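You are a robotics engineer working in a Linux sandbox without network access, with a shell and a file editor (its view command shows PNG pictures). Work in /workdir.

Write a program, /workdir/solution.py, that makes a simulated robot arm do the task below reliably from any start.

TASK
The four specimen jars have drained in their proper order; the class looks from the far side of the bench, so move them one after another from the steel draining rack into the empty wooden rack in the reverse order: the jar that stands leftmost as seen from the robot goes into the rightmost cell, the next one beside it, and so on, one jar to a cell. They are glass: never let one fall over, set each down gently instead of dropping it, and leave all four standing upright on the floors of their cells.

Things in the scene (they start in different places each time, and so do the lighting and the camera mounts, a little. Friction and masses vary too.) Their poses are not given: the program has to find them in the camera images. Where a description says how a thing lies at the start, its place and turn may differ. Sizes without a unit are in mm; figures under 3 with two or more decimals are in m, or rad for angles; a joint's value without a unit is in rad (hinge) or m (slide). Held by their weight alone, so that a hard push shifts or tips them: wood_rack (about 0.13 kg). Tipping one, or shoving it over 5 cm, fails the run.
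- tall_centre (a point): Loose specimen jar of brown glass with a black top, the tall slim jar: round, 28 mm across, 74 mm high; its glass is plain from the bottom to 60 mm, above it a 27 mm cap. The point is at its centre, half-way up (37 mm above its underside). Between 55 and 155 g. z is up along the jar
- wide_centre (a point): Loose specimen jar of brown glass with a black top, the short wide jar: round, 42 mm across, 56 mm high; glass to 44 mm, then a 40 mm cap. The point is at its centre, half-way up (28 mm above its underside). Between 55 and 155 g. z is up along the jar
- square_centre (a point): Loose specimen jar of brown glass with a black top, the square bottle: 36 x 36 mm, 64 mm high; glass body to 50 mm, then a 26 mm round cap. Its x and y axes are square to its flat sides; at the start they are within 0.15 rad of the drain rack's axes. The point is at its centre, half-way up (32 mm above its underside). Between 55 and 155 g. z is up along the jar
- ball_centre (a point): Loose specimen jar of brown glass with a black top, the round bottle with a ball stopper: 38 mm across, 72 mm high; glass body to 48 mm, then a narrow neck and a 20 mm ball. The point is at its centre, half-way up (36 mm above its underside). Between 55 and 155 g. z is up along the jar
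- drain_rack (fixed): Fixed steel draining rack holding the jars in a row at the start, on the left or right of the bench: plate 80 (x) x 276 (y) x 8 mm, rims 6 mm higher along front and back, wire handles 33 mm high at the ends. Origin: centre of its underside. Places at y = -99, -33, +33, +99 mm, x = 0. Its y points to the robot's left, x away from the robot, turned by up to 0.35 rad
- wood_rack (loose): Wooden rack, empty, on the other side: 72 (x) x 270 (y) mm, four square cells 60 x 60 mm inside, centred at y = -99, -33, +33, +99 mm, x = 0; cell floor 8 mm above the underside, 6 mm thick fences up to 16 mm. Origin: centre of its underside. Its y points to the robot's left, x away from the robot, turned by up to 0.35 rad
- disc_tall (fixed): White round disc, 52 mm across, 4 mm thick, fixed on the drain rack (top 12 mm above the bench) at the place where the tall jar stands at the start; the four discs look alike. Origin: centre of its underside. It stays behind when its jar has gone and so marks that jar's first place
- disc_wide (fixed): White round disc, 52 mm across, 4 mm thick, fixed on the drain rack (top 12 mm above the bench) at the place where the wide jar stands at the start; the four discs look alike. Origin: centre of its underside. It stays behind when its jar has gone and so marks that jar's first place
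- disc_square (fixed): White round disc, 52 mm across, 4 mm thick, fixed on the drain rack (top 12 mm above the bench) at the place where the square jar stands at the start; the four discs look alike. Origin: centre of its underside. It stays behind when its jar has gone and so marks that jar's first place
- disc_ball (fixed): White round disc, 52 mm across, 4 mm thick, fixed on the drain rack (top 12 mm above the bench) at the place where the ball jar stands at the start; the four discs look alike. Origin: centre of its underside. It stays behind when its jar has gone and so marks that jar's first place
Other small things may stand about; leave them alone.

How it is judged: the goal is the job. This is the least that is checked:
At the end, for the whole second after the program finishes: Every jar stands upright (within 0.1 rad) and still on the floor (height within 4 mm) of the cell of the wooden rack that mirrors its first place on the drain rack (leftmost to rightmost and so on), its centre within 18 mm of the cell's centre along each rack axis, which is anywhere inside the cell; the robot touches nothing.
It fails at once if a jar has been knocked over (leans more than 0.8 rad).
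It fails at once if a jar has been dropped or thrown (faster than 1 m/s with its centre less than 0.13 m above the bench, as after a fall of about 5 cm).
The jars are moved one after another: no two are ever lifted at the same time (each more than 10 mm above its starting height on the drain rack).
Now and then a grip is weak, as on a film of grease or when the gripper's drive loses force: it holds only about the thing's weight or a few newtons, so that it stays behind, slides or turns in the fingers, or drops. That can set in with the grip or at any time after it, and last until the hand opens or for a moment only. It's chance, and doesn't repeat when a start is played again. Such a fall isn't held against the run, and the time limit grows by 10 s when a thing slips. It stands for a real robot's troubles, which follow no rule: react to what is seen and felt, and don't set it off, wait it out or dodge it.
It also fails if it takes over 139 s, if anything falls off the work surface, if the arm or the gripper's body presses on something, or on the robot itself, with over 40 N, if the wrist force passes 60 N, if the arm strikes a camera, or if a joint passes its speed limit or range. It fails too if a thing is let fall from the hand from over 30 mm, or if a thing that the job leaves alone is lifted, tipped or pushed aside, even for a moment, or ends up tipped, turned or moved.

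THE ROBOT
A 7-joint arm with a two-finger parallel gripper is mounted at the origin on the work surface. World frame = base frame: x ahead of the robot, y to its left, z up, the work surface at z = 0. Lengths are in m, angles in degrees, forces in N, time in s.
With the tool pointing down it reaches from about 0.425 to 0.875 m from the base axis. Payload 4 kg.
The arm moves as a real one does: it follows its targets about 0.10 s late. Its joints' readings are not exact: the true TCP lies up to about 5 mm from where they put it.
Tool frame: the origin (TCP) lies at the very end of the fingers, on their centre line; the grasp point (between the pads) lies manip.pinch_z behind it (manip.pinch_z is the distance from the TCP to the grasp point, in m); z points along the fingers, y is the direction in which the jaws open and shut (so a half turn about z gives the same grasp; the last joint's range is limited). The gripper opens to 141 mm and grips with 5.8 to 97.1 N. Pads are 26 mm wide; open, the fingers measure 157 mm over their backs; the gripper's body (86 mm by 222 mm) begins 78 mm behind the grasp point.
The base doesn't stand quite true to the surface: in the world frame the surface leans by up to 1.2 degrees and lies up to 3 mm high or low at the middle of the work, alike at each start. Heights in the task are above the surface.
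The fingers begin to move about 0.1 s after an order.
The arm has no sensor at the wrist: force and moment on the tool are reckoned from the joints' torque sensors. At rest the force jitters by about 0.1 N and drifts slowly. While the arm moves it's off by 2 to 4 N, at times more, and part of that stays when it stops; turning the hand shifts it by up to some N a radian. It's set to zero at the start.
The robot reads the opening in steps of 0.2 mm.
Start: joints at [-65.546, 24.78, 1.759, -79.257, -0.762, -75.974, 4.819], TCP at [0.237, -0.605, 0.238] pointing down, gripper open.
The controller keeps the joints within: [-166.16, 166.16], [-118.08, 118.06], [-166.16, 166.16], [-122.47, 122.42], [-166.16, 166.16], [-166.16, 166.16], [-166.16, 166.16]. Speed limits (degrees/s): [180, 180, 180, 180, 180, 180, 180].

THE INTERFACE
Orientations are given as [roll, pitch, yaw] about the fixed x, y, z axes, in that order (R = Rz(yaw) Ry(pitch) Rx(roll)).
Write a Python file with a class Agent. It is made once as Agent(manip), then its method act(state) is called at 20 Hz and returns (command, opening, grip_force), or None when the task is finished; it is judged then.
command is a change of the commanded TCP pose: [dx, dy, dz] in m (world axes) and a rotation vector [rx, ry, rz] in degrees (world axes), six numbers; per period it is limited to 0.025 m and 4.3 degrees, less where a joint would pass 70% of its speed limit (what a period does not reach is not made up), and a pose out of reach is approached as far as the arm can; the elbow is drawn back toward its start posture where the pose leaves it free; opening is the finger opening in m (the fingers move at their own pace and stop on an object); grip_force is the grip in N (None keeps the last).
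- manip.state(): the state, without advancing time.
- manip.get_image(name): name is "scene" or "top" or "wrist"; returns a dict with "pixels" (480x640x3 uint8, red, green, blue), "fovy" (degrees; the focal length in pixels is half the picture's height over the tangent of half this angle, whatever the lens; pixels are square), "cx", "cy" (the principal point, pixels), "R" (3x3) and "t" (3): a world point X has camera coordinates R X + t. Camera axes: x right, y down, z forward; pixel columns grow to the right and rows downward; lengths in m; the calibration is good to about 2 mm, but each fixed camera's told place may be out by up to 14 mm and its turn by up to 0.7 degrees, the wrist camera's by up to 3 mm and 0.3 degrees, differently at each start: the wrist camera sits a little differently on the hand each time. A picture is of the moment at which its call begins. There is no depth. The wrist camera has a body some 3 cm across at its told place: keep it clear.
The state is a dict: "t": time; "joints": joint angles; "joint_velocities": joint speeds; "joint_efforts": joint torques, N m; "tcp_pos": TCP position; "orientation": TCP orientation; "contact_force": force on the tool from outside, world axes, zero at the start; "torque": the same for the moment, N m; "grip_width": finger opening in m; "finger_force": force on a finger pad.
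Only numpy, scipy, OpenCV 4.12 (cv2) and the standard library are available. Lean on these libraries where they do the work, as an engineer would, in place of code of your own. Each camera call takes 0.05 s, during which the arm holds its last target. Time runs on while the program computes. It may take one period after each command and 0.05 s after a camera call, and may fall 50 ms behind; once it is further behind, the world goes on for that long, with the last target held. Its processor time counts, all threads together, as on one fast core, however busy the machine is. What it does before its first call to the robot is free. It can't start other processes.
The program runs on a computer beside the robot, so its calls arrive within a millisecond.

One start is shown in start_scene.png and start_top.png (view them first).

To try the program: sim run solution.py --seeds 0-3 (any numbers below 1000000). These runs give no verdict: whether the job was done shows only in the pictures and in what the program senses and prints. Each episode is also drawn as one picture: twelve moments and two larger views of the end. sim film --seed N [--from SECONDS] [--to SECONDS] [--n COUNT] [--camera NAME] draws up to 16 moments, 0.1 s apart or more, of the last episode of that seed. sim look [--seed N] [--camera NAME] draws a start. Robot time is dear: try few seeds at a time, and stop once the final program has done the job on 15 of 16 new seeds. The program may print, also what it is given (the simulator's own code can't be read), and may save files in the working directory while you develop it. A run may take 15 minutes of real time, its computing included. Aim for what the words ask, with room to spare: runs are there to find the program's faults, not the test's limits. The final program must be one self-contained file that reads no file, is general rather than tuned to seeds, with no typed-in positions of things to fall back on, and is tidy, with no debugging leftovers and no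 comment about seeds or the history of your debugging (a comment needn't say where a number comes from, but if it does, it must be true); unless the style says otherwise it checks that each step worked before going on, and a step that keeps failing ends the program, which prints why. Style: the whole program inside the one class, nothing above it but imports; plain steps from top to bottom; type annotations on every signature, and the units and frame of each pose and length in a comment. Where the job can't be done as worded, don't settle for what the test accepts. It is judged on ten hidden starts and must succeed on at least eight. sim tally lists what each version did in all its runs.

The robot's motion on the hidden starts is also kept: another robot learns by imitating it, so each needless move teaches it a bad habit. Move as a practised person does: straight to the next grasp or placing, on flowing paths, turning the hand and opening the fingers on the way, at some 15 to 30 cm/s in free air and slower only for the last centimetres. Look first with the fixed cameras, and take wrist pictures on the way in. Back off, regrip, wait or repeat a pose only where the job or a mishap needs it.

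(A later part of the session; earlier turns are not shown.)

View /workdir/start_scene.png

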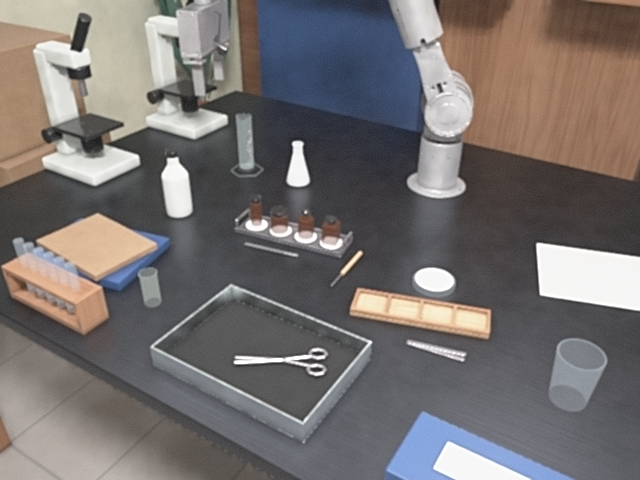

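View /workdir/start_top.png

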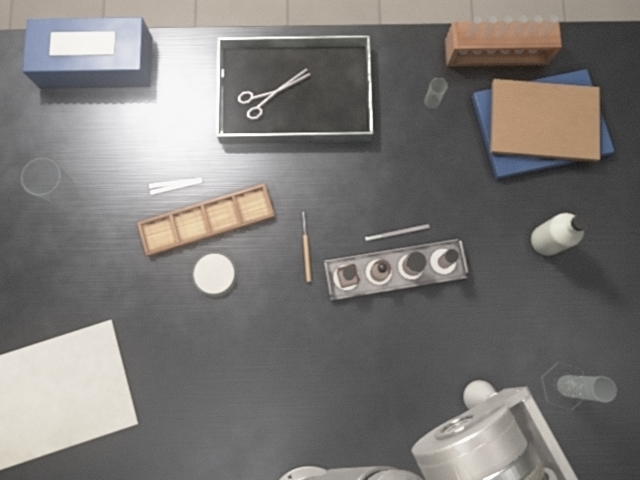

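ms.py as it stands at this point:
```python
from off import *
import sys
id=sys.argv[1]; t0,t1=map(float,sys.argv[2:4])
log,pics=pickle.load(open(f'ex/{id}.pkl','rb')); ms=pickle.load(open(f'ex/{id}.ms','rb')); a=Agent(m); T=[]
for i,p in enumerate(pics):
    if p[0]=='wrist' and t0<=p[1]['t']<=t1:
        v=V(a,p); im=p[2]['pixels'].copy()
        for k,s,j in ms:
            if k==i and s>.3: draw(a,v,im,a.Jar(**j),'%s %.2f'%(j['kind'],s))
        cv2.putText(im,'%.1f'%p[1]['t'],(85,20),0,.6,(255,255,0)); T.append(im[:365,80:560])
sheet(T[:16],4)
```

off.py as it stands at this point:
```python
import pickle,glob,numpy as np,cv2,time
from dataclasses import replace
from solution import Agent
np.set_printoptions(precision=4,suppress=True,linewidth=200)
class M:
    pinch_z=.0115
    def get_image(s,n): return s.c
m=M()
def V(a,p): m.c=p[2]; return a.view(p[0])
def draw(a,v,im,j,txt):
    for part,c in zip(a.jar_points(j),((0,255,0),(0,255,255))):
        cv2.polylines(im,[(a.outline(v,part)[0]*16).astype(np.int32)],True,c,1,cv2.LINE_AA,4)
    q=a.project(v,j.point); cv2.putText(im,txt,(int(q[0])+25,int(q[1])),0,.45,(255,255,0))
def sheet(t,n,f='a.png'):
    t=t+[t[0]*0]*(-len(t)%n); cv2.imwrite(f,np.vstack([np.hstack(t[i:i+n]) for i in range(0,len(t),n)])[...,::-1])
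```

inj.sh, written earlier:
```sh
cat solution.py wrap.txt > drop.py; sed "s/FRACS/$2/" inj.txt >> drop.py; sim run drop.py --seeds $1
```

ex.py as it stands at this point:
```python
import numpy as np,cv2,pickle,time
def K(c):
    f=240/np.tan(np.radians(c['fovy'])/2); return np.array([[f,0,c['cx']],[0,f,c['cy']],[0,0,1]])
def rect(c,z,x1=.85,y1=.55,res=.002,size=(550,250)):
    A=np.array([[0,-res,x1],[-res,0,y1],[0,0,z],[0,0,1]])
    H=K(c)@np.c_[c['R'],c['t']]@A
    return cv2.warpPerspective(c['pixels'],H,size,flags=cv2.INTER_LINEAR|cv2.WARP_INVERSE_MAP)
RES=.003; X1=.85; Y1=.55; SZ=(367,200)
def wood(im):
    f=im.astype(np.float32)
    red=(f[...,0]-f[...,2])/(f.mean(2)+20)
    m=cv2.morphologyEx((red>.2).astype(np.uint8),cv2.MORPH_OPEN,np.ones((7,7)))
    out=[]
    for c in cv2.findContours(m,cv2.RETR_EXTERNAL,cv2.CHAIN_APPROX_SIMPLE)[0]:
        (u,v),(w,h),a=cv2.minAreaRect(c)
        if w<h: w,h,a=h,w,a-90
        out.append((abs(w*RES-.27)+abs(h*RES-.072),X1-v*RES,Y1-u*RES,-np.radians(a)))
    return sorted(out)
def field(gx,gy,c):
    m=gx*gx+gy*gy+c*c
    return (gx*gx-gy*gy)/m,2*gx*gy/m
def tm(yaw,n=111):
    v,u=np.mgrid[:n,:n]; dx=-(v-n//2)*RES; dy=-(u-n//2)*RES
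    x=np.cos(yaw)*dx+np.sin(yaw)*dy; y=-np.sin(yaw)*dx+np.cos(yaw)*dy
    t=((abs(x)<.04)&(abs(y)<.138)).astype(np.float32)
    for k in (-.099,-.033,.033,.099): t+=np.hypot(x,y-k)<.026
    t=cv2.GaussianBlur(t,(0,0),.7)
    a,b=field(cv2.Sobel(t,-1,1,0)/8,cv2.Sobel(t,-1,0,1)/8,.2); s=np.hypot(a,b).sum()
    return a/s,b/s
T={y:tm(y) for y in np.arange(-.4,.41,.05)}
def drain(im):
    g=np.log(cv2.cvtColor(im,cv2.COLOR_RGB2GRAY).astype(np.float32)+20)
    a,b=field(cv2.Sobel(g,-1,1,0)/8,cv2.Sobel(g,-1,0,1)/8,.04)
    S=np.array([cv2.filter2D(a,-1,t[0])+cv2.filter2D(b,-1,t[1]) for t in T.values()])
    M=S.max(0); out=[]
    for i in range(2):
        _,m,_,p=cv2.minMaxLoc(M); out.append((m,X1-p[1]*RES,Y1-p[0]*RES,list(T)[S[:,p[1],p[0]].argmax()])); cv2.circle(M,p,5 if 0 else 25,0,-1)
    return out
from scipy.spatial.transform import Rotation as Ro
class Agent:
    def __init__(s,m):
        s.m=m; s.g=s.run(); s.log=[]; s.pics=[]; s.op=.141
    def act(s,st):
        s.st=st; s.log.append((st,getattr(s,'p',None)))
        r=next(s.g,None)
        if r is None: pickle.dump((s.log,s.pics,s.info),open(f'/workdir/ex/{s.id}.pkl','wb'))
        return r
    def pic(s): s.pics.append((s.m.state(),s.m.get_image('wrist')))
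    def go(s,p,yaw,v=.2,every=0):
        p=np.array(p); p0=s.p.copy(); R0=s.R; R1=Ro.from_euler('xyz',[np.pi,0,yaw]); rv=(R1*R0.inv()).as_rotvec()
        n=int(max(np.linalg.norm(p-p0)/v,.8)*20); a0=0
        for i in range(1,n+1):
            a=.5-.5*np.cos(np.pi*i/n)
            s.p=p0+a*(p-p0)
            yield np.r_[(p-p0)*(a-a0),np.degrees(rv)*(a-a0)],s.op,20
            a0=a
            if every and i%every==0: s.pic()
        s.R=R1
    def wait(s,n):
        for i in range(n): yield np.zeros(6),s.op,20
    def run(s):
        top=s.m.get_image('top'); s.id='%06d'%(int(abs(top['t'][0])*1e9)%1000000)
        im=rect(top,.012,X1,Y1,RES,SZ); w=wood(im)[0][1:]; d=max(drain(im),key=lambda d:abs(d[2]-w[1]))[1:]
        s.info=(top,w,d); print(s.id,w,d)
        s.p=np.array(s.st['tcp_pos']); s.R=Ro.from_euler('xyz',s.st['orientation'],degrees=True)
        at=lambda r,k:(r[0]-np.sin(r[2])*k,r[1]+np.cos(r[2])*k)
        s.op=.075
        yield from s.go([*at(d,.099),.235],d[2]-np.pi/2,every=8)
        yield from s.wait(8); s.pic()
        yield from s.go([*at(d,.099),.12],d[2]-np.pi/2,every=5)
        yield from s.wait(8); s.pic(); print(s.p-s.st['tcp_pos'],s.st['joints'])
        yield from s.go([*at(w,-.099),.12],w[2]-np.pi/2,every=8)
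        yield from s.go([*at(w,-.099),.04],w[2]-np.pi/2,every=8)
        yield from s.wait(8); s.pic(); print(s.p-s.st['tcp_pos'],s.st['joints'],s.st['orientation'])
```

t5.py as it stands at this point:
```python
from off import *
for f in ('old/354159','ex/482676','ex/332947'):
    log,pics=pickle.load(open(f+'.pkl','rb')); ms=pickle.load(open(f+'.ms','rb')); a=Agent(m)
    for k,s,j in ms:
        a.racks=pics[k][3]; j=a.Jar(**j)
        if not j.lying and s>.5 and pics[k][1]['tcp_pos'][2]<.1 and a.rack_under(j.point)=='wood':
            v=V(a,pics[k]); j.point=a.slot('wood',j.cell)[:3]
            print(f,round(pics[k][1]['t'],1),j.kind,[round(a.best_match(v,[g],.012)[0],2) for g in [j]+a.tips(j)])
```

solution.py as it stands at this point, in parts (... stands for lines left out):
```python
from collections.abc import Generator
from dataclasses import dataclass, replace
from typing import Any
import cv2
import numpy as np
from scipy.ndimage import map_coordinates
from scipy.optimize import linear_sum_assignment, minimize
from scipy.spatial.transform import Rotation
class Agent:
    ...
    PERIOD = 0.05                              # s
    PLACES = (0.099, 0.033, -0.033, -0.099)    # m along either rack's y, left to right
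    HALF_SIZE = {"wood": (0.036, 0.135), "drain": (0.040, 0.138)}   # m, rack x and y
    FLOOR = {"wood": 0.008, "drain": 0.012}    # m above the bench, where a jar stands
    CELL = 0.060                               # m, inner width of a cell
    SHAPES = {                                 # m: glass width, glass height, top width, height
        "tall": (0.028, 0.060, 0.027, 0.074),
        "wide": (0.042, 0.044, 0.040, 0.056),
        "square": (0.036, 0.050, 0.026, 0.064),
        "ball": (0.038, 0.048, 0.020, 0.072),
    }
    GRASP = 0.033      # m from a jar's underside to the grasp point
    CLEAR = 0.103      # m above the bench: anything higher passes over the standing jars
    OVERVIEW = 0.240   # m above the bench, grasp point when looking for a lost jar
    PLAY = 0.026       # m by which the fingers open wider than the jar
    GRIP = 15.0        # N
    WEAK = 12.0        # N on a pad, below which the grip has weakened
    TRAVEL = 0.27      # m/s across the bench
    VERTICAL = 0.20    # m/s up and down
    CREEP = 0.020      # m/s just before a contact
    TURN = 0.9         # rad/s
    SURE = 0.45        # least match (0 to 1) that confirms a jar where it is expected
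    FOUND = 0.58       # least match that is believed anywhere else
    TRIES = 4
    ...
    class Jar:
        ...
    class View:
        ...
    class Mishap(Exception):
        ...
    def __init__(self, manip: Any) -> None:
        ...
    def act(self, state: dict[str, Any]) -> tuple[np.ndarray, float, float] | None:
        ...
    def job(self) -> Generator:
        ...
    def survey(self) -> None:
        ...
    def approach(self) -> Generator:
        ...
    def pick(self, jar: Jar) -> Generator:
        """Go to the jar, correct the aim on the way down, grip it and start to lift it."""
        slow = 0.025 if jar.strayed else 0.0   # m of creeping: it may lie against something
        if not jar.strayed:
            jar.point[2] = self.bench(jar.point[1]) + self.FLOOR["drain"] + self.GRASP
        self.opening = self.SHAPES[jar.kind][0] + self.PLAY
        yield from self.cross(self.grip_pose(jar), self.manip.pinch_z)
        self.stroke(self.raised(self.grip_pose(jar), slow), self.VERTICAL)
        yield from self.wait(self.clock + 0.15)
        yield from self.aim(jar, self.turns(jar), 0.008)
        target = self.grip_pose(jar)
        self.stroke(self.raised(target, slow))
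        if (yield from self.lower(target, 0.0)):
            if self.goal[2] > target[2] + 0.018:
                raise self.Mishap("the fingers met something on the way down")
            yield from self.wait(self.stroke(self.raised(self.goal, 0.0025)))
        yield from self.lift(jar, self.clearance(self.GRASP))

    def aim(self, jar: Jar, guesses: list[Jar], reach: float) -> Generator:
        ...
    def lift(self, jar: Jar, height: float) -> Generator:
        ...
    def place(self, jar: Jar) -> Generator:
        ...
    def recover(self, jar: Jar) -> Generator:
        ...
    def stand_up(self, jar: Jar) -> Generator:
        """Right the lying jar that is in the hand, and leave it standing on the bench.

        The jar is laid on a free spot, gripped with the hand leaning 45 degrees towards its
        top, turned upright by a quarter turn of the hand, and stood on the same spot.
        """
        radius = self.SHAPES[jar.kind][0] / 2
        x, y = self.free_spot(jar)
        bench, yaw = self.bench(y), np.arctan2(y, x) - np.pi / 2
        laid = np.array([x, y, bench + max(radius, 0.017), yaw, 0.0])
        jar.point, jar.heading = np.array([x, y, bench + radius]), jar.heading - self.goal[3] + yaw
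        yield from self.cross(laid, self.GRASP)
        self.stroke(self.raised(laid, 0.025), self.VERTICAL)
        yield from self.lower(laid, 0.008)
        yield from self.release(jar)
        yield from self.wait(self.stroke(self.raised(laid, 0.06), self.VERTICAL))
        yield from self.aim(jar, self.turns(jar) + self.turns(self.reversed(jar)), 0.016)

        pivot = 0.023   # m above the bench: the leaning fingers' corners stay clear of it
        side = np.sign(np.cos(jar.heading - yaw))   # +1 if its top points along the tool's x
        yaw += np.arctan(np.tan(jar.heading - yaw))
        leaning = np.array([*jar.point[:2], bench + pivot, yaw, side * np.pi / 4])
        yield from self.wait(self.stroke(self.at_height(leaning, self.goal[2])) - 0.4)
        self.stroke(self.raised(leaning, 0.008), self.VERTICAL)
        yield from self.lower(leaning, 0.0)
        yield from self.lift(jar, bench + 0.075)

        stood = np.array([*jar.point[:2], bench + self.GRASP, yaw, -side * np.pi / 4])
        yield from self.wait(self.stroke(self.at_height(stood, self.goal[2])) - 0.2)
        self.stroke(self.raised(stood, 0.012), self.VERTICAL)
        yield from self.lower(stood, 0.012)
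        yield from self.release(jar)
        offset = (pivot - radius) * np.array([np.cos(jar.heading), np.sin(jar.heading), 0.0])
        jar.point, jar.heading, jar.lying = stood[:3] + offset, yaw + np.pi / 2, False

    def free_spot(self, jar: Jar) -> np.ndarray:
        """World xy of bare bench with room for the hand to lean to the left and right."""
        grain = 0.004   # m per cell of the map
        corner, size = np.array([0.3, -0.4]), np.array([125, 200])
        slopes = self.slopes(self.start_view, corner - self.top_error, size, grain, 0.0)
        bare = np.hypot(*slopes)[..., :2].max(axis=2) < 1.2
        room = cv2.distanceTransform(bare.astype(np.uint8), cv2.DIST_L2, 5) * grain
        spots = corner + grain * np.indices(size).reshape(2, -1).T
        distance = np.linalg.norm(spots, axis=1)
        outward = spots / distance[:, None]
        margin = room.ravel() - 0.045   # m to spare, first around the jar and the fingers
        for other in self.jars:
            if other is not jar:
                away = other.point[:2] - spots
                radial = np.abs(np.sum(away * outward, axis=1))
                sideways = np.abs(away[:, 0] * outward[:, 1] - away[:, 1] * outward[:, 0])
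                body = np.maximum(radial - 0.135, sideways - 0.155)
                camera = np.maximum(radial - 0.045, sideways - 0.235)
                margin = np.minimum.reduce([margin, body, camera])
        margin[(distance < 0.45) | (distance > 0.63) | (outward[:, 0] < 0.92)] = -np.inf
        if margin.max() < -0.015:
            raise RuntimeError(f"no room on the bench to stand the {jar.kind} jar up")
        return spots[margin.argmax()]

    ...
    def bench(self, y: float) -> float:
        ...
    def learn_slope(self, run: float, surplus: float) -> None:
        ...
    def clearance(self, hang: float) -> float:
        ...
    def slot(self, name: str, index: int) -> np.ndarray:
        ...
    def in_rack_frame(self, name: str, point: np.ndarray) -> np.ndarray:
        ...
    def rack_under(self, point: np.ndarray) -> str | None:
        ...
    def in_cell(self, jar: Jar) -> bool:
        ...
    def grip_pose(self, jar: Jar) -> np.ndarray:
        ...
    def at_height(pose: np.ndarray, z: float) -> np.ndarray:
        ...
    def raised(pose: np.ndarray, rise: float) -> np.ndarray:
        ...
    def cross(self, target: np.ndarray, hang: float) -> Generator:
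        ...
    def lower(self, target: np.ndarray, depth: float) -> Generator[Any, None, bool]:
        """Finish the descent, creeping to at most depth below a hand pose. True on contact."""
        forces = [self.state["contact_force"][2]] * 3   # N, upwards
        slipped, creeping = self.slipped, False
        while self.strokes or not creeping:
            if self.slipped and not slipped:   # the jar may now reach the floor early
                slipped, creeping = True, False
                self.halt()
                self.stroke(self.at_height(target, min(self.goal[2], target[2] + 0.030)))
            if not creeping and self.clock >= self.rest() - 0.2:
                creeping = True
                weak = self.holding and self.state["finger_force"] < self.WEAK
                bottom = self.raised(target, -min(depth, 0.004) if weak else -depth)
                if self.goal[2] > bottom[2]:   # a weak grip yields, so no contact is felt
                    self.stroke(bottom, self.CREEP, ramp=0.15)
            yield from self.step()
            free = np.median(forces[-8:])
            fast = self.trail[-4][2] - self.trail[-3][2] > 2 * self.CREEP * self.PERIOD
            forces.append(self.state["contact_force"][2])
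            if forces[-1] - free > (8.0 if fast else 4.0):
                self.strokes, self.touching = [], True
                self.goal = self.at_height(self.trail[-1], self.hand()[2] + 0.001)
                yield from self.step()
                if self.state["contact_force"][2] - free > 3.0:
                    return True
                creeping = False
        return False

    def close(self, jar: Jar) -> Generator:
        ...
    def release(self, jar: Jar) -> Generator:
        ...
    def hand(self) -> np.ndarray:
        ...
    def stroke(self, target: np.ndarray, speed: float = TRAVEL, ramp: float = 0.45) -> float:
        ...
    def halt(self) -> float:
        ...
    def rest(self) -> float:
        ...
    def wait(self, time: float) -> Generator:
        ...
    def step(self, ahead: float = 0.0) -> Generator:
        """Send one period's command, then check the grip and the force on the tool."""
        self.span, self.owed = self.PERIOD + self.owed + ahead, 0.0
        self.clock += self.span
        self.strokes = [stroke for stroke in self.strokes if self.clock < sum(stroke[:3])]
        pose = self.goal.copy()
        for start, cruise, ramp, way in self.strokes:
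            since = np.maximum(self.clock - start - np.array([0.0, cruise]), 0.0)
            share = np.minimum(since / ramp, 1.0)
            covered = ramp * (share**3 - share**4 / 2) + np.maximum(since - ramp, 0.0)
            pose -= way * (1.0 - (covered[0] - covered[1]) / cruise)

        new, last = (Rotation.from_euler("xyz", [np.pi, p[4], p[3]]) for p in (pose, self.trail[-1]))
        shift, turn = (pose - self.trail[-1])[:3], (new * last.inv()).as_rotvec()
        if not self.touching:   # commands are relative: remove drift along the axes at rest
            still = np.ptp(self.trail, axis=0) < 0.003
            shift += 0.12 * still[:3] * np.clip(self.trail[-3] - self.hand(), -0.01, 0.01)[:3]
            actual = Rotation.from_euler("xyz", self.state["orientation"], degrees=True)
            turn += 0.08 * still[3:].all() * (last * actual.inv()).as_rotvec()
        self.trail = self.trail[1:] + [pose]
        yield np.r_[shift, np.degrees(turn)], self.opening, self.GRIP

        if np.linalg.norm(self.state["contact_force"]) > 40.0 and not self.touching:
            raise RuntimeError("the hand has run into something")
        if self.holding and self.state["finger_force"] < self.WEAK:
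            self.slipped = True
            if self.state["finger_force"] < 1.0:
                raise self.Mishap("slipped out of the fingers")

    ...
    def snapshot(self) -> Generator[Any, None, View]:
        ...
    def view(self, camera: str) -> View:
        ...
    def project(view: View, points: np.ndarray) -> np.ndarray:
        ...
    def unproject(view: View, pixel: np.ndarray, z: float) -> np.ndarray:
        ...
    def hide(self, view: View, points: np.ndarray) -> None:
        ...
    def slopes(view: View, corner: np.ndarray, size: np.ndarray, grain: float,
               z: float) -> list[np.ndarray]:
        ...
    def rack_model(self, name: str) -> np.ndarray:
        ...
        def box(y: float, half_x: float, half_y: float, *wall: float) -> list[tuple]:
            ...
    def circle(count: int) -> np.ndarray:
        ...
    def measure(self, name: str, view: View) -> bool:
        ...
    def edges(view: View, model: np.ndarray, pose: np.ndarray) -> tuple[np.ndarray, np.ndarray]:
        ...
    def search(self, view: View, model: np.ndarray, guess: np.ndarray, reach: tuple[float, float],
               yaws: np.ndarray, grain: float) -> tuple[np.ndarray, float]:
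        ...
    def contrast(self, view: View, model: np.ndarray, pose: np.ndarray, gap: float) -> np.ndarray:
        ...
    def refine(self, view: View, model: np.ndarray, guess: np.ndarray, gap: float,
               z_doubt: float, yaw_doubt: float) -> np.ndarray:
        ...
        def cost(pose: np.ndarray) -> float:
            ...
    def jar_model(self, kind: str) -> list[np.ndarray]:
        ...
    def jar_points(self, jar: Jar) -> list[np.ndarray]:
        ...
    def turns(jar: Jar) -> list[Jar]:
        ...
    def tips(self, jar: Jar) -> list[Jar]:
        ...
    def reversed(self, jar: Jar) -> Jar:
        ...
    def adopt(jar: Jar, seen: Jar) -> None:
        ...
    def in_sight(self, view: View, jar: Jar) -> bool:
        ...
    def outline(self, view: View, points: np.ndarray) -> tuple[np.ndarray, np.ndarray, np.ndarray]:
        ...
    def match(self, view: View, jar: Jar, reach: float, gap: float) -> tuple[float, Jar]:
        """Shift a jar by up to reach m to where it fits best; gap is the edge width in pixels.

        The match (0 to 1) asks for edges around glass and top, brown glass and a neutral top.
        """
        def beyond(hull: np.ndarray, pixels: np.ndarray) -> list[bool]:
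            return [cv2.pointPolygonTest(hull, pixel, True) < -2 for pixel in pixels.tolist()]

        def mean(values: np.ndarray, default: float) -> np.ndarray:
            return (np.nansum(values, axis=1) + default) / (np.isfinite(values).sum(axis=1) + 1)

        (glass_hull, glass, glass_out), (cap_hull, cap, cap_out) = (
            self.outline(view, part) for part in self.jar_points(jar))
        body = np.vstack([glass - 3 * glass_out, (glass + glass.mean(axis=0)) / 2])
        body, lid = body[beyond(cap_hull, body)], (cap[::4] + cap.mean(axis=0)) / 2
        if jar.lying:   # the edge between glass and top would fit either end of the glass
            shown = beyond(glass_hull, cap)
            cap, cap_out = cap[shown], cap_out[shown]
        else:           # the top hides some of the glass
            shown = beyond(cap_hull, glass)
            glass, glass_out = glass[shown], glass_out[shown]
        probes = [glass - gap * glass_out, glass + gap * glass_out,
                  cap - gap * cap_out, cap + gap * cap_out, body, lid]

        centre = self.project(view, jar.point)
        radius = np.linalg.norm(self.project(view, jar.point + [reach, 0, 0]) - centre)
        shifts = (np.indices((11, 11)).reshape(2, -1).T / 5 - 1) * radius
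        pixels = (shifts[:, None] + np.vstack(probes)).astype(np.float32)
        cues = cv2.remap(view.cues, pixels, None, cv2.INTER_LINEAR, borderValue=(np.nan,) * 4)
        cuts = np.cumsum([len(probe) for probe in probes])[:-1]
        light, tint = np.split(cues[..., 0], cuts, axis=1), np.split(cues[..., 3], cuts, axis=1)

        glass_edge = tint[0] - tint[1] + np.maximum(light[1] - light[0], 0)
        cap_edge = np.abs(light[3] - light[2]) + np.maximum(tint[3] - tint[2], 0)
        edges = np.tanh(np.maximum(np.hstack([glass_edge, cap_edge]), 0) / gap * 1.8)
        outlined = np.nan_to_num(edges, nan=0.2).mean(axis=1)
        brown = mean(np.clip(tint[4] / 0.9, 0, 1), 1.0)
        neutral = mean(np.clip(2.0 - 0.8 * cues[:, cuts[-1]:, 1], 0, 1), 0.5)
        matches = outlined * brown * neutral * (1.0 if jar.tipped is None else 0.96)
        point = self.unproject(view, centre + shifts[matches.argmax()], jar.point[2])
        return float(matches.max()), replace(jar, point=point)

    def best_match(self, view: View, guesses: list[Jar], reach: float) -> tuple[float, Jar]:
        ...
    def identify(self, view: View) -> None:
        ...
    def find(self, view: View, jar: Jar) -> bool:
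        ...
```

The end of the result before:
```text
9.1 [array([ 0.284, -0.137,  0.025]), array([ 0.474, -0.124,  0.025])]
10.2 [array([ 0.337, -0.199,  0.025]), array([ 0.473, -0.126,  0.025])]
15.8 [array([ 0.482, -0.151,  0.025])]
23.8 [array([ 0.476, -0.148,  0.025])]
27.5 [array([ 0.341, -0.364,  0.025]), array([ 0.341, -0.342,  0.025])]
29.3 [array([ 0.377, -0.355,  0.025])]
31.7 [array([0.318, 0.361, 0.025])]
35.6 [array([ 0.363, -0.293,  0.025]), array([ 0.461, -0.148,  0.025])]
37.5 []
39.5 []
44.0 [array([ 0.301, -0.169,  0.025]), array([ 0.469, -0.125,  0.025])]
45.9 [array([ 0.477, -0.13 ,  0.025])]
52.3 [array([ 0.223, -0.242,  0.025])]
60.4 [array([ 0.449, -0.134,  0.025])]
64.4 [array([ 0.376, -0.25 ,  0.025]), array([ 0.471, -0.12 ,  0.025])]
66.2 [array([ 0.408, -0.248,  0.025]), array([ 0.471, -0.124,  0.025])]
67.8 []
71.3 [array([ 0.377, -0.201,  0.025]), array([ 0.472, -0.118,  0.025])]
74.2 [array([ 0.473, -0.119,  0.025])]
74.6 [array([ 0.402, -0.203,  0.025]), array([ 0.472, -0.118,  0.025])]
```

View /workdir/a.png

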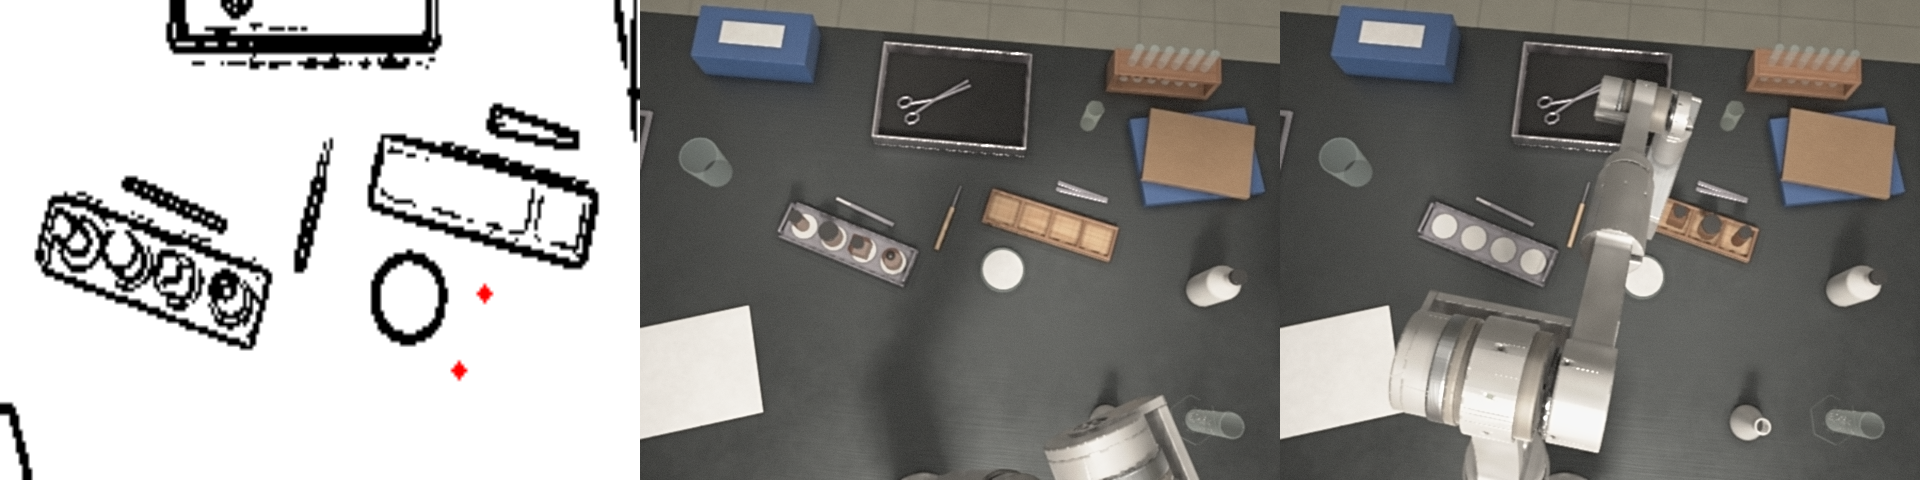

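```bash
cd /workdir; python3 - <<'E'
s=open('solution.py').read()
def rep(a,b,n=1):
    global s
    assert s.count(a)>=1,a
    s=s.replace(a,b)
rep('''        pose = self.goal.copy()
''','''        if self.touching and self.state["contact_force"][2] > 6.0:   # ease off what it rests on
            self.goal = self.raised(self.goal, 0.0008)
        pose = self.goal.copy()
''')
rep("self.hand()[2] + 0.001)","self.hand()[2])")
rep("self.raised(self.goal, 0.0025)))","self.raised(self.goal, 0.001)))")
rep("if margin.max() < -0.015:","if margin.max() < -0.008:")
open('solution.py','w').write(s)
w=open('wrap.txt').read()
w=w.replace("        s.log.append(","        if np.linalg.norm(st['contact_force'])>22: print('  FORCE',[(round(a['t'],2),a['tcp_pos'].round(4),p[:3].round(4),a['contact_force'].round(),a['joints'][2:4].round(1)) for a,_,p in s.log[-3:]+[(st,0,s.trail[-1])]])\n        s.log.append(")
open('wrap.txt','w').write(w)
E
sed -i 's/^_B=Agent/_B=Agent/' inj.txt; sh inj.sh 9 "(0,0,0.45,.7)" | grep -v -e Warn -e 'o=s' | cut -c1-570 | uniq
```

```text
seed 9: ran (54.88 s, 0.53 s of it while the program computed)
  peaks (forces smoothed over 0.04 s; joint_speed as a share of its limit): {'wrist_N': 15.96, 'joint_speed': 0.46}
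  printed:
      r 2.5 drain True [-12.3  -6.    7.6  10. ] 0.51
      m 3.1 wide 0.57 [-1.2  1.9] turn 0.00  
      grip 4.2 wide 0.0416 [-1.1 -5.   0.7 -5.9 -4.2]
      r 6.0 wood True [-2.3  1.8  0.   4.9] 0.25
      set 7.0 True [-0.4  1.9 -0.8  2.1 -0.9] 
      m 7.8 wide 0.85 [-1.9  0.1] turn 0.00  
      m 9.3 ball 0.76 [-1.5 -0.7] turn 0.00  
      grip 10.4 ball 0.0377 [-0.6  0.4 -0.9  0.4  0.8]
    11.2 s, ball jar: weak grip, gripping again
      grip 11.8 ball 0.0377 [ 1.9 -0.3  1.8  0.2 -1.5]
      r 14.1 wood True [ 0.3 -0.9  0.1  6.7] 0.34
      set 15.1 True [-0.4  1.9  0.1  3.3 -0.5] 
      m 15.8 ball 0.86 [-1.7  1.4] turn 0.00  
      m 17.8 square 0.64 [-2.3 -0.5] turn 0.15  
      grip 18.9 square 0.0361 [ 0.1  0.3 -1.7 -3.6  0.9]
      INJECT 20.6
    20.8 s, square jar: slipped out of the fingers
      r 22.6 wood True [ 2.   0.7 -0.  57.6] 0.35
      m 22.6 wide 0.83 [5.  0.8] turn 0.00  
      find True Agent.Jar(kind='square', cell=1, point=array([0.4651, 0.1048, 0.0211]), heading=np.float64(-2.967059728390361), lying=True, tipped=None, strayed=True, home=False, tries=1) 0.62
      m 25.0 square 0.60 [3.6 0.6] turn 0.05 lying 
      set 26.7 True [ 0.3  0.   5.6  0.5 -0.8] 
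      grip 27.3 square 0.0361 [ 0.3  0.1 -1.8  0.1 -2.3]
      spot [ 0.416 -0.172]
      set 32.3 True [-0.4  0.3  6.5  0.9  0.4] 
      m 33.4 square 0.58 [ -8.6 -14.6] turn 0.15 lying 
      grip 35.9 square 0.0361 [-0.  -0.  -2.9 -0.4  0.4]
      set 39.0 True [-0.8 -4.  12.3  7.8 -5.5] 
      m 41.0 square 0.46 [-1.9  2.6] turn 0.05  
      grip 43.3 square 0.0361 [-0.1  0.1 -0.2 -0.2  0.1]
      r 46.1 wood True [1.1 0.6 0.1 1.1] 0.35
      set 47.2 True [-0.5  1.  -1.2  1.1  0. ] 
      m 48.0 square 0.28 [-7.5 -2.2] turn 0.00  TIPPED
    48.0 s, square jar: not seen where it should be
      r 50.0 wood True [-0.5 -0.2  0.   2. ] 0.36
      m 50.0 wide 0.73 [5.  0.5] turn 0.00  
      m 50.0 ball 0.95 [-0.2  0.2] turn 0.00  
      find False Agent.Jar(kind='square', cell=1, point=array([0.5509, 0.2829, 0.0411]), heading=np.float64(0.3624796845024294), lying=False, tipped=None, strayed=True, home=False, tries=2) 0.42
      r 51.4 wood True [-1.   0.1  0.   1.3] 0.33
      m 51.4 wide 0.83 [5.  1.4] turn 0.00  
      find False Agent.Jar(kind='square', cell=1, point=array([0.5509, 0.2829, 0.0411]), heading=np.float64(0.3624796845024294), lying=False, tipped=None, strayed=True, home=False, tries=2) 0.49
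      r 53.2 wood True [ 1.6  0.9  0.  -1.6] 0.37
      find False Agent.Jar(kind='square', cell=1, point=array([0.5509, 0.2829, 0.0411]), heading=np.float64(0.3624796845024294), lying=False, tipped=None, strayed=True, home=False, tries=2) 0.43
    Stopped at 53.2 s: the square jar is nowhere to be seen
    id 021752
seed 9 drawn, picture: /workdir/pics/film_38_9.png
1 run
```

```bash
cd /workdir; python3 ms.py 021752 0 54
```

View /workdir/a.png

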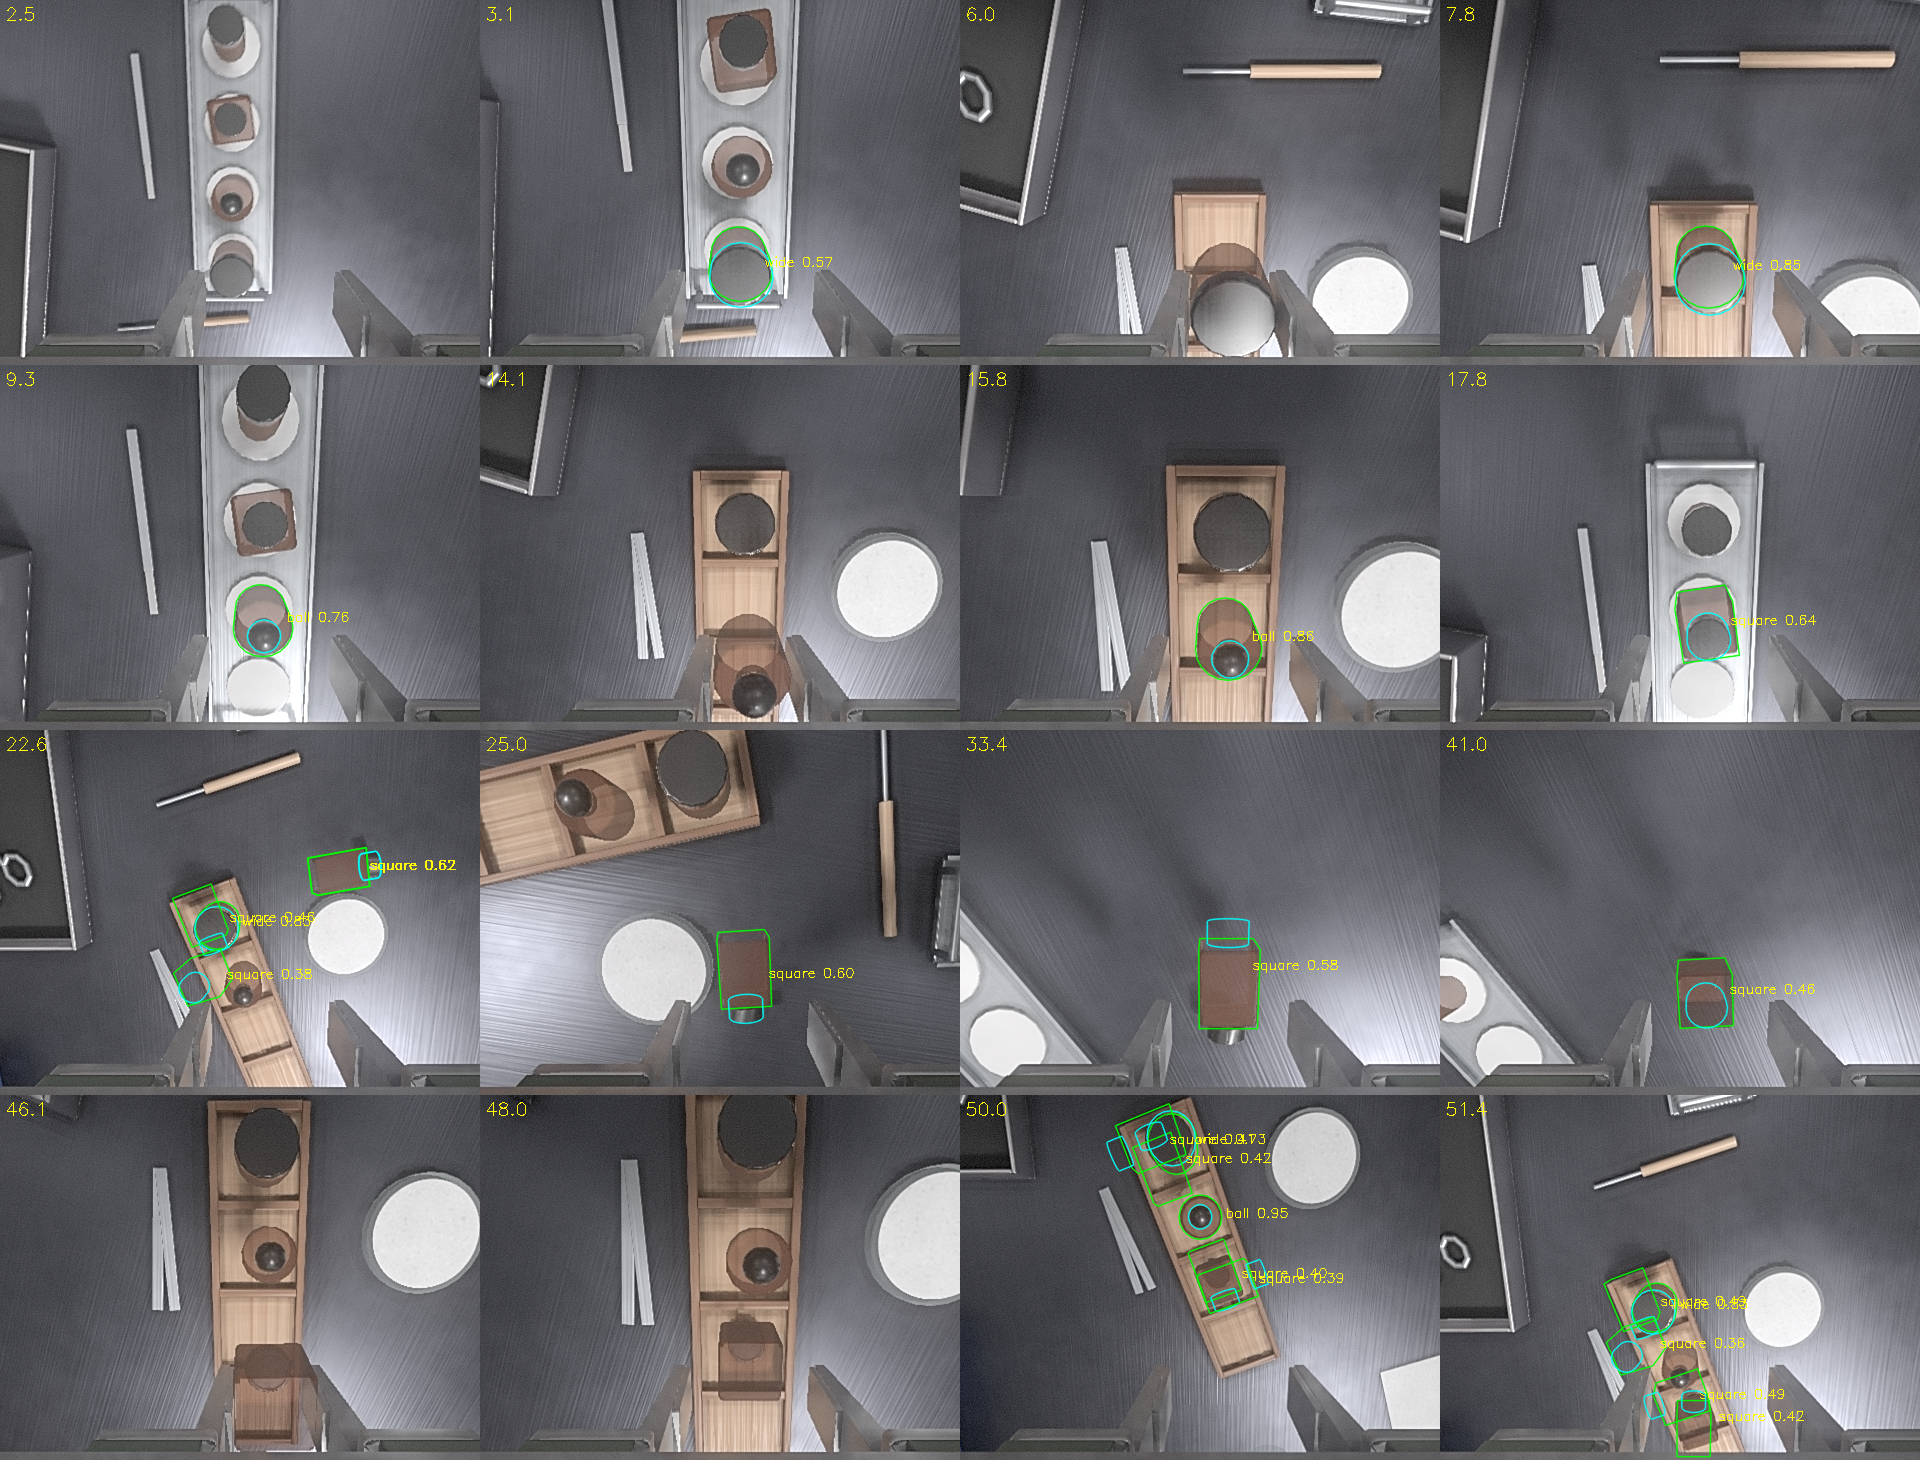

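```bash
cd /workdir; cp ex/021752.* old/; cp ex/570252.* old/; python3 - <<'E'
s=open('solution.py').read()
def rep(a,b,n=1):
    global s
    assert s.count(a)>=1,a
    s=s.replace(a,b)
rep('''            cap, cap_out = cap[shown], cap_out[shown]
''','''            cap, cap_out = cap[shown], cap_out[shown]
            lid = (cap - 4 * cap_out)[::2]
''')
rep("np.clip(tint[4] / 0.9, 0, 1)","np.clip(tint[4] / 0.6, 0, 1)")
rep("< 0.22:","< 0.15:")
rep('''        yield from self.wait(self.stroke(self.raised(laid, 0.06), self.VERTICAL))
''','''        yield from self.wait(self.stroke(self.raised(laid, 0.06), self.VERTICAL) - 0.2)
        overhead = self.goal - 0.05 * np.array([np.cos(yaw), np.sin(yaw), 0, 0, 0])   # for the camera
        yield from self.wait(self.stroke(overhead))
''')
open('solution.py','w').write(s)
open('dbg.py','w').write(s.replace("        point = self.unproject(view, centre + shifts","        k=matches.argmax(); self.br=np.round([outlined[k],np.nanmean(edges[k,:len(glass)]) if len(glass) else 0,np.nanmean(edges[k,len(glass):]),brown[k],neutral[k],np.nanmedian(tint[4][k]) if len(body) else 0,np.nanmedian(cues[k,cuts[-1]:,1])],2)\n        point = self.unproject(view, centre + shifts"))
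E
cat > t7.py <<'E'
from off import *
import dbg,warnings; warnings.simplefilter('ignore')
for f in ('old/021752','old/570252','old/354159'):
    log,pics=pickle.load(open(f+'.pkl','rb')); ms=pickle.load(open(f+'.ms','rb')); a=dbg.Agent(m)
    for k,s,j in ms:
        a.racks=pics[k][3]; j=a.Jar(**j)
        if s>.55:
            v=V(a,pics[k]); s2=a.match(v,j,.002,1.5)[0]; br=a.br
            print(f,round(pics[k][1]['t'],1),j.kind,'%.2f %.2f'%(s,s2),br,'bg',np.nanmedian(v.cues,(0,1)).round(2), 'lying, rev %.2f'%a.best_match(v,a.turns(a.reversed(j)),.012)[0] if j.lying else '')
E
python3 t7.py
```

```text
old/021752 3.1 wide 0.57 0.81 [ 0.86  0.99  0.81  0.99  0.95  0.62 -0.05] bg [23.62 -0.32 -0.84 -0.08] 
old/021752 7.8 wide 0.85 0.85 [0.89 0.97 0.85 1.   0.95 1.64 0.16] bg [23.41 -0.3  -0.85 -0.05] 
old/021752 9.3 ball 0.76 0.86 [ 0.92  0.94  0.89  0.98  0.95  0.86 -0.05] bg [23.53 -0.32 -0.83 -0.08] 
old/021752 15.8 ball 0.86 0.87 [0.91 0.88 0.93 1.   0.95 2.02 0.6 ] bg [23.03 -0.28 -0.78 -0.04] 
old/021752 17.8 square 0.64 0.72 [ 0.79  0.89  0.69  0.96  0.95  0.82 -0.06] bg [23.61 -0.35 -0.85 -0.08] 
old/021752 22.6 wide 0.83 0.91 [0.95 0.96 0.95 1.   0.95 1.61 0.21] bg [23.39 -0.3  -0.86 -0.04] 
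old/021752 22.6 square 0.62 0.71 [ 0.75  0.81  0.63  0.99  0.95  1.66 -0.02] bg [23.39 -0.3  -0.86 -0.04] lying, rev 0.54
old/021752 22.6 square 0.62 0.71 [ 0.75  0.81  0.63  0.99  0.95  1.66 -0.02] bg [23.39 -0.3  -0.86 -0.04] lying, rev 0.54
old/021752 25.0 square 0.60 0.71 [0.75 0.78 0.68 1.   0.95 1.86 0.03] bg [23.6  -0.25 -0.85 -0.03] lying, rev 0.54
old/021752 33.4 square 0.58 0.59 [ 0.62  0.9   0.12  1.    0.96  2.   -0.32] bg [23.82 -0.35 -0.91 -0.08] lying, rev 0.81
old/021752 50.0 wide 0.73 0.87 [0.91 0.93 0.9  1.   0.95 1.91 0.15] bg [22.97 -0.27 -0.78 -0.05] 
old/021752 50.0 ball 0.95 0.95 [1.   1.   0.99 1.   0.95 2.35 0.43] bg [22.97 -0.27 -0.78 -0.05] 
old/021752 51.4 wide 0.83 0.91 [0.95 0.97 0.95 1.   0.95 1.62 0.18] bg [23.46 -0.3  -0.86 -0.05] 
old/570252 4.3 tall 0.76 0.80 [ 0.84  0.99  0.76  1.    0.95  0.96 -0.02] bg [24.11 -0.31 -0.05 -0.25] 
old/570252 9.1 tall 0.76 0.79 [0.82 0.87 0.74 0.99 0.96 2.   0.05] bg [24.13 -0.26 -0.08 -0.22] lying, rev 0.59
old/570252 9.1 tall 0.75 0.79 [0.82 0.88 0.73 0.99 0.96 2.01 0.04] bg [24.13 -0.26 -0.08 -0.22] lying, rev 0.60
old/570252 10.2 tall 0.82 0.83 [0.86 0.92 0.77 1.   0.96 2.23 0.01] bg [24.21 -0.24 -0.06 -0.23] lying, rev 0.60
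old/570252 15.8 tall 0.76 0.77 [ 0.8   0.89  0.64  1.    0.96  2.14 -0.06] bg [24.04 -0.28 -0.02 -0.25] lying, rev 0.64
old/570252 23.8 tall 0.81 0.81 [ 0.85  0.89  0.83  1.    0.95  1.95 -0.03] bg [23.99 -0.29 -0.01 -0.26] 
old/570252 29.3 tall 0.88 0.88 [0.92 0.99 0.89 1.   0.95 2.05 0.3 ] bg [24.52 -0.34 -0.03 -0.26] 
old/570252 31.7 wide 0.86 0.92 [ 0.96  1.    0.95  1.    0.95  0.95 -0.04] bg [23.97 -0.3  -0.05 -0.25] 
old/570252 37.5 wide 0.90 0.89 [0.93 0.91 0.94 1.   0.95 1.69 0.17] bg [24.35 -0.3  -0.03 -0.25] 
old/570252 39.5 square 0.89 0.90 [ 0.94  0.96  0.94  1.    0.95  1.16 -0.01] bg [23.94 -0.29 -0.03 -0.25] 
old/570252 44.0 square 0.77 0.78 [0.81 0.91 0.63 1.   0.96 1.67 0.  ] bg [24.08 -0.26 -0.07 -0.22] lying, rev 0.62
old/570252 44.0 square 0.76 0.78 [0.81 0.91 0.63 1.   0.96 1.67 0.  ] bg [24.08 -0.26 -0.07 -0.22] lying, rev 0.62
old/570252 45.9 square 0.74 0.75 [ 0.79  0.88  0.61  1.    0.96  1.62 -0.04] bg [23.92 -0.25 -0.08 -0.22] lying, rev 0.64
old/570252 52.3 square 0.65 0.65 [ 0.68  0.79  0.48  1.    0.96  2.19 -0.13] bg [24.27 -0.31 -0.01 -0.26] lying, rev 0.57
old/570252 60.4 square 0.88 0.88 [ 0.92  0.91  0.93  1.    0.95  2.   -0.03] bg [24.06 -0.3  -0.01 -0.26] 
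old/570252 66.2 square 0.81 0.82 [0.86 0.77 0.93 1.   0.95 2.21 0.23] bg [24.03 -0.25 -0.05 -0.24] 
old/570252 67.8 ball 0.90 0.94 [ 0.98  0.99  0.97  1.    0.95  1.   -0.  ] bg [24.04 -0.29 -0.02 -0.25] 
old/570252 74.2 ball 0.89 0.89 [0.93 0.9  0.95 1.   0.95 2.12 0.17] bg [23.59 -0.23 -0.07 -0.22] 
old/354159 2.9 square 0.80 0.84 [ 0.92  0.95  0.9   0.96  0.95  1.02 -0.04] bg [24.04 -0.45 -0.56 -0.25] 
old/354159 7.0 square 0.78 0.78 [0.82 0.79 0.87 1.   0.96 2.6  0.62] bg [24.29 -0.47 -0.62 -0.24] lying, rev 0.31
old/354159 7.0 square 0.64 0.75 [0.78 0.78 0.77 1.   0.96 2.61 0.77] bg [24.29 -0.47 -0.62 -0.24] lying, rev 0.30
old/354159 7.0 square 0.56 0.61 [0.64 0.5  0.9  1.   0.96 2.39 0.44] bg [24.29 -0.47 -0.62 -0.24] lying, rev 0.36
old/354159 8.2 square 0.68 0.68 [0.71 0.63 0.85 1.   0.96 2.57 0.93] bg [24.08 -0.44 -0.6  -0.24] lying, rev 0.29
old/354159 21.5 square 0.61 0.62 [0.71 0.72 0.7  0.91 0.95 1.34 0.02] bg [23.84 -0.42 -0.53 -0.25] 
old/354159 25.0 square 0.71 0.71 [0.74 0.64 0.83 1.   0.95 2.18 0.36] bg [24.26 -0.46 -0.62 -0.25] 
old/354159 26.5 ball 0.86 0.92 [0.96 0.99 0.94 1.   0.95 1.12 0.01] bg [24.05 -0.45 -0.55 -0.25] 
old/354159 30.7 ball 0.70 0.71 [0.73 0.8  0.67 1.   0.97 2.51 0.01] bg [24.31 -0.47 -0.62 -0.24] lying, rev 0.78
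old/354159 32.2 ball 0.60 0.58 [0.66 0.67 0.65 0.93 0.94 2.37 0.11] bg [24.43 -0.49 -0.59 -0.24] lying, rev 0.76
old/354159 47.4 ball 0.64 0.66 [ 0.69  0.81  0.56  0.99  0.98  2.34 -0.07] bg [24.19 -0.4  -0.54 -0.23] lying, rev 0.51
old/354159 48.5 ball 0.78 0.86 [ 0.89  0.89  0.88  1.    0.97  2.23 -0.04] bg [24.28 -0.4  -0.54 -0.22] lying, rev 0.56
old/354159 62.0 ball 0.72 0.72 [0.76 0.84 0.94 1.   0.95 1.54 0.02] bg [23.75 -0.39 -0.49 -0.24] 
old/354159 66.0 ball 0.56 0.56 [0.58 0.18 0.98 1.   0.95 1.51 0.28] bg [24.24 -0.42 -0.62 -0.25] 
old/354159 68.1 tall 0.77 0.86 [ 0.9   0.99  0.85  1.    0.95  0.79 -0.03] bg [24.24 -0.49 -0.59 -0.25] 
old/354159 74.3 tall 0.70 0.71 [0.74 0.92 0.65 1.   0.95 1.93 0.35] bg [23.97 -0.37 -0.6  -0.23] 
old/354159 76.9 wide 0.77 0.86 [ 0.91  0.99  0.87  1.    0.95  0.8  -0.03] bg [24.47 -0.51 -0.63 -0.25] 
old/354159 81.8 wide 0.80 0.82 [ 0.85  0.94  0.71  1.    0.96  2.39 -0.01] bg [24.24 -0.46 -0.63 -0.24] lying, rev 0.71
old/354159 81.8 wide 0.62 0.68 [0.71 0.72 0.71 1.   0.95 1.82 0.39] bg [24.24 -0.46 -0.63 -0.24] 
old/354159 81.8 wide 0.80 0.82 [ 0.85  0.94  0.71  1.    0.96  2.4  -0.02] bg [24.24 -0.46 -0.63 -0.24] lying, rev 0.71
old/354159 81.8 wide 0.57 0.42 [0.59 0.45 0.85 0.99 0.71 1.57 0.91] bg [24.24 -0.46 -0.63 -0.24] lying, rev 0.49
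old/354159 81.8 square 0.63 0.65 [0.68 0.46 0.9  1.   0.95 1.92 0.24] bg [24.24 -0.46 -0.63 -0.24] 
old/354159 81.8 square 0.57 0.57 [0.62 0.48 0.86 0.96 0.96 1.57 0.3 ] bg [24.24 -0.46 -0.63 -0.24] lying, rev 0.52
old/354159 81.8 square 0.83 0.84 [0.87 0.82 0.93 1.   0.95 1.97 0.24] bg [24.24 -0.46 -0.63 -0.24] 
old/354159 83.1 wide 0.61 0.61 [ 0.64  0.71  0.52  1.    0.96  1.97 -0.03] bg [24.17 -0.47 -0.59 -0.25] lying, rev 0.56
old/354159 96.9 wide 0.62 0.62 [ 0.65  0.74  0.76  1.    0.95  1.15 -0.01] bg [23.61 -0.38 -0.47 -0.24] 
old/354159 101.5 wide 0.84 0.84 [0.88 0.98 0.83 1.   0.95 1.78 0.14] bg [23.58 -0.36 -0.58 -0.22]
```

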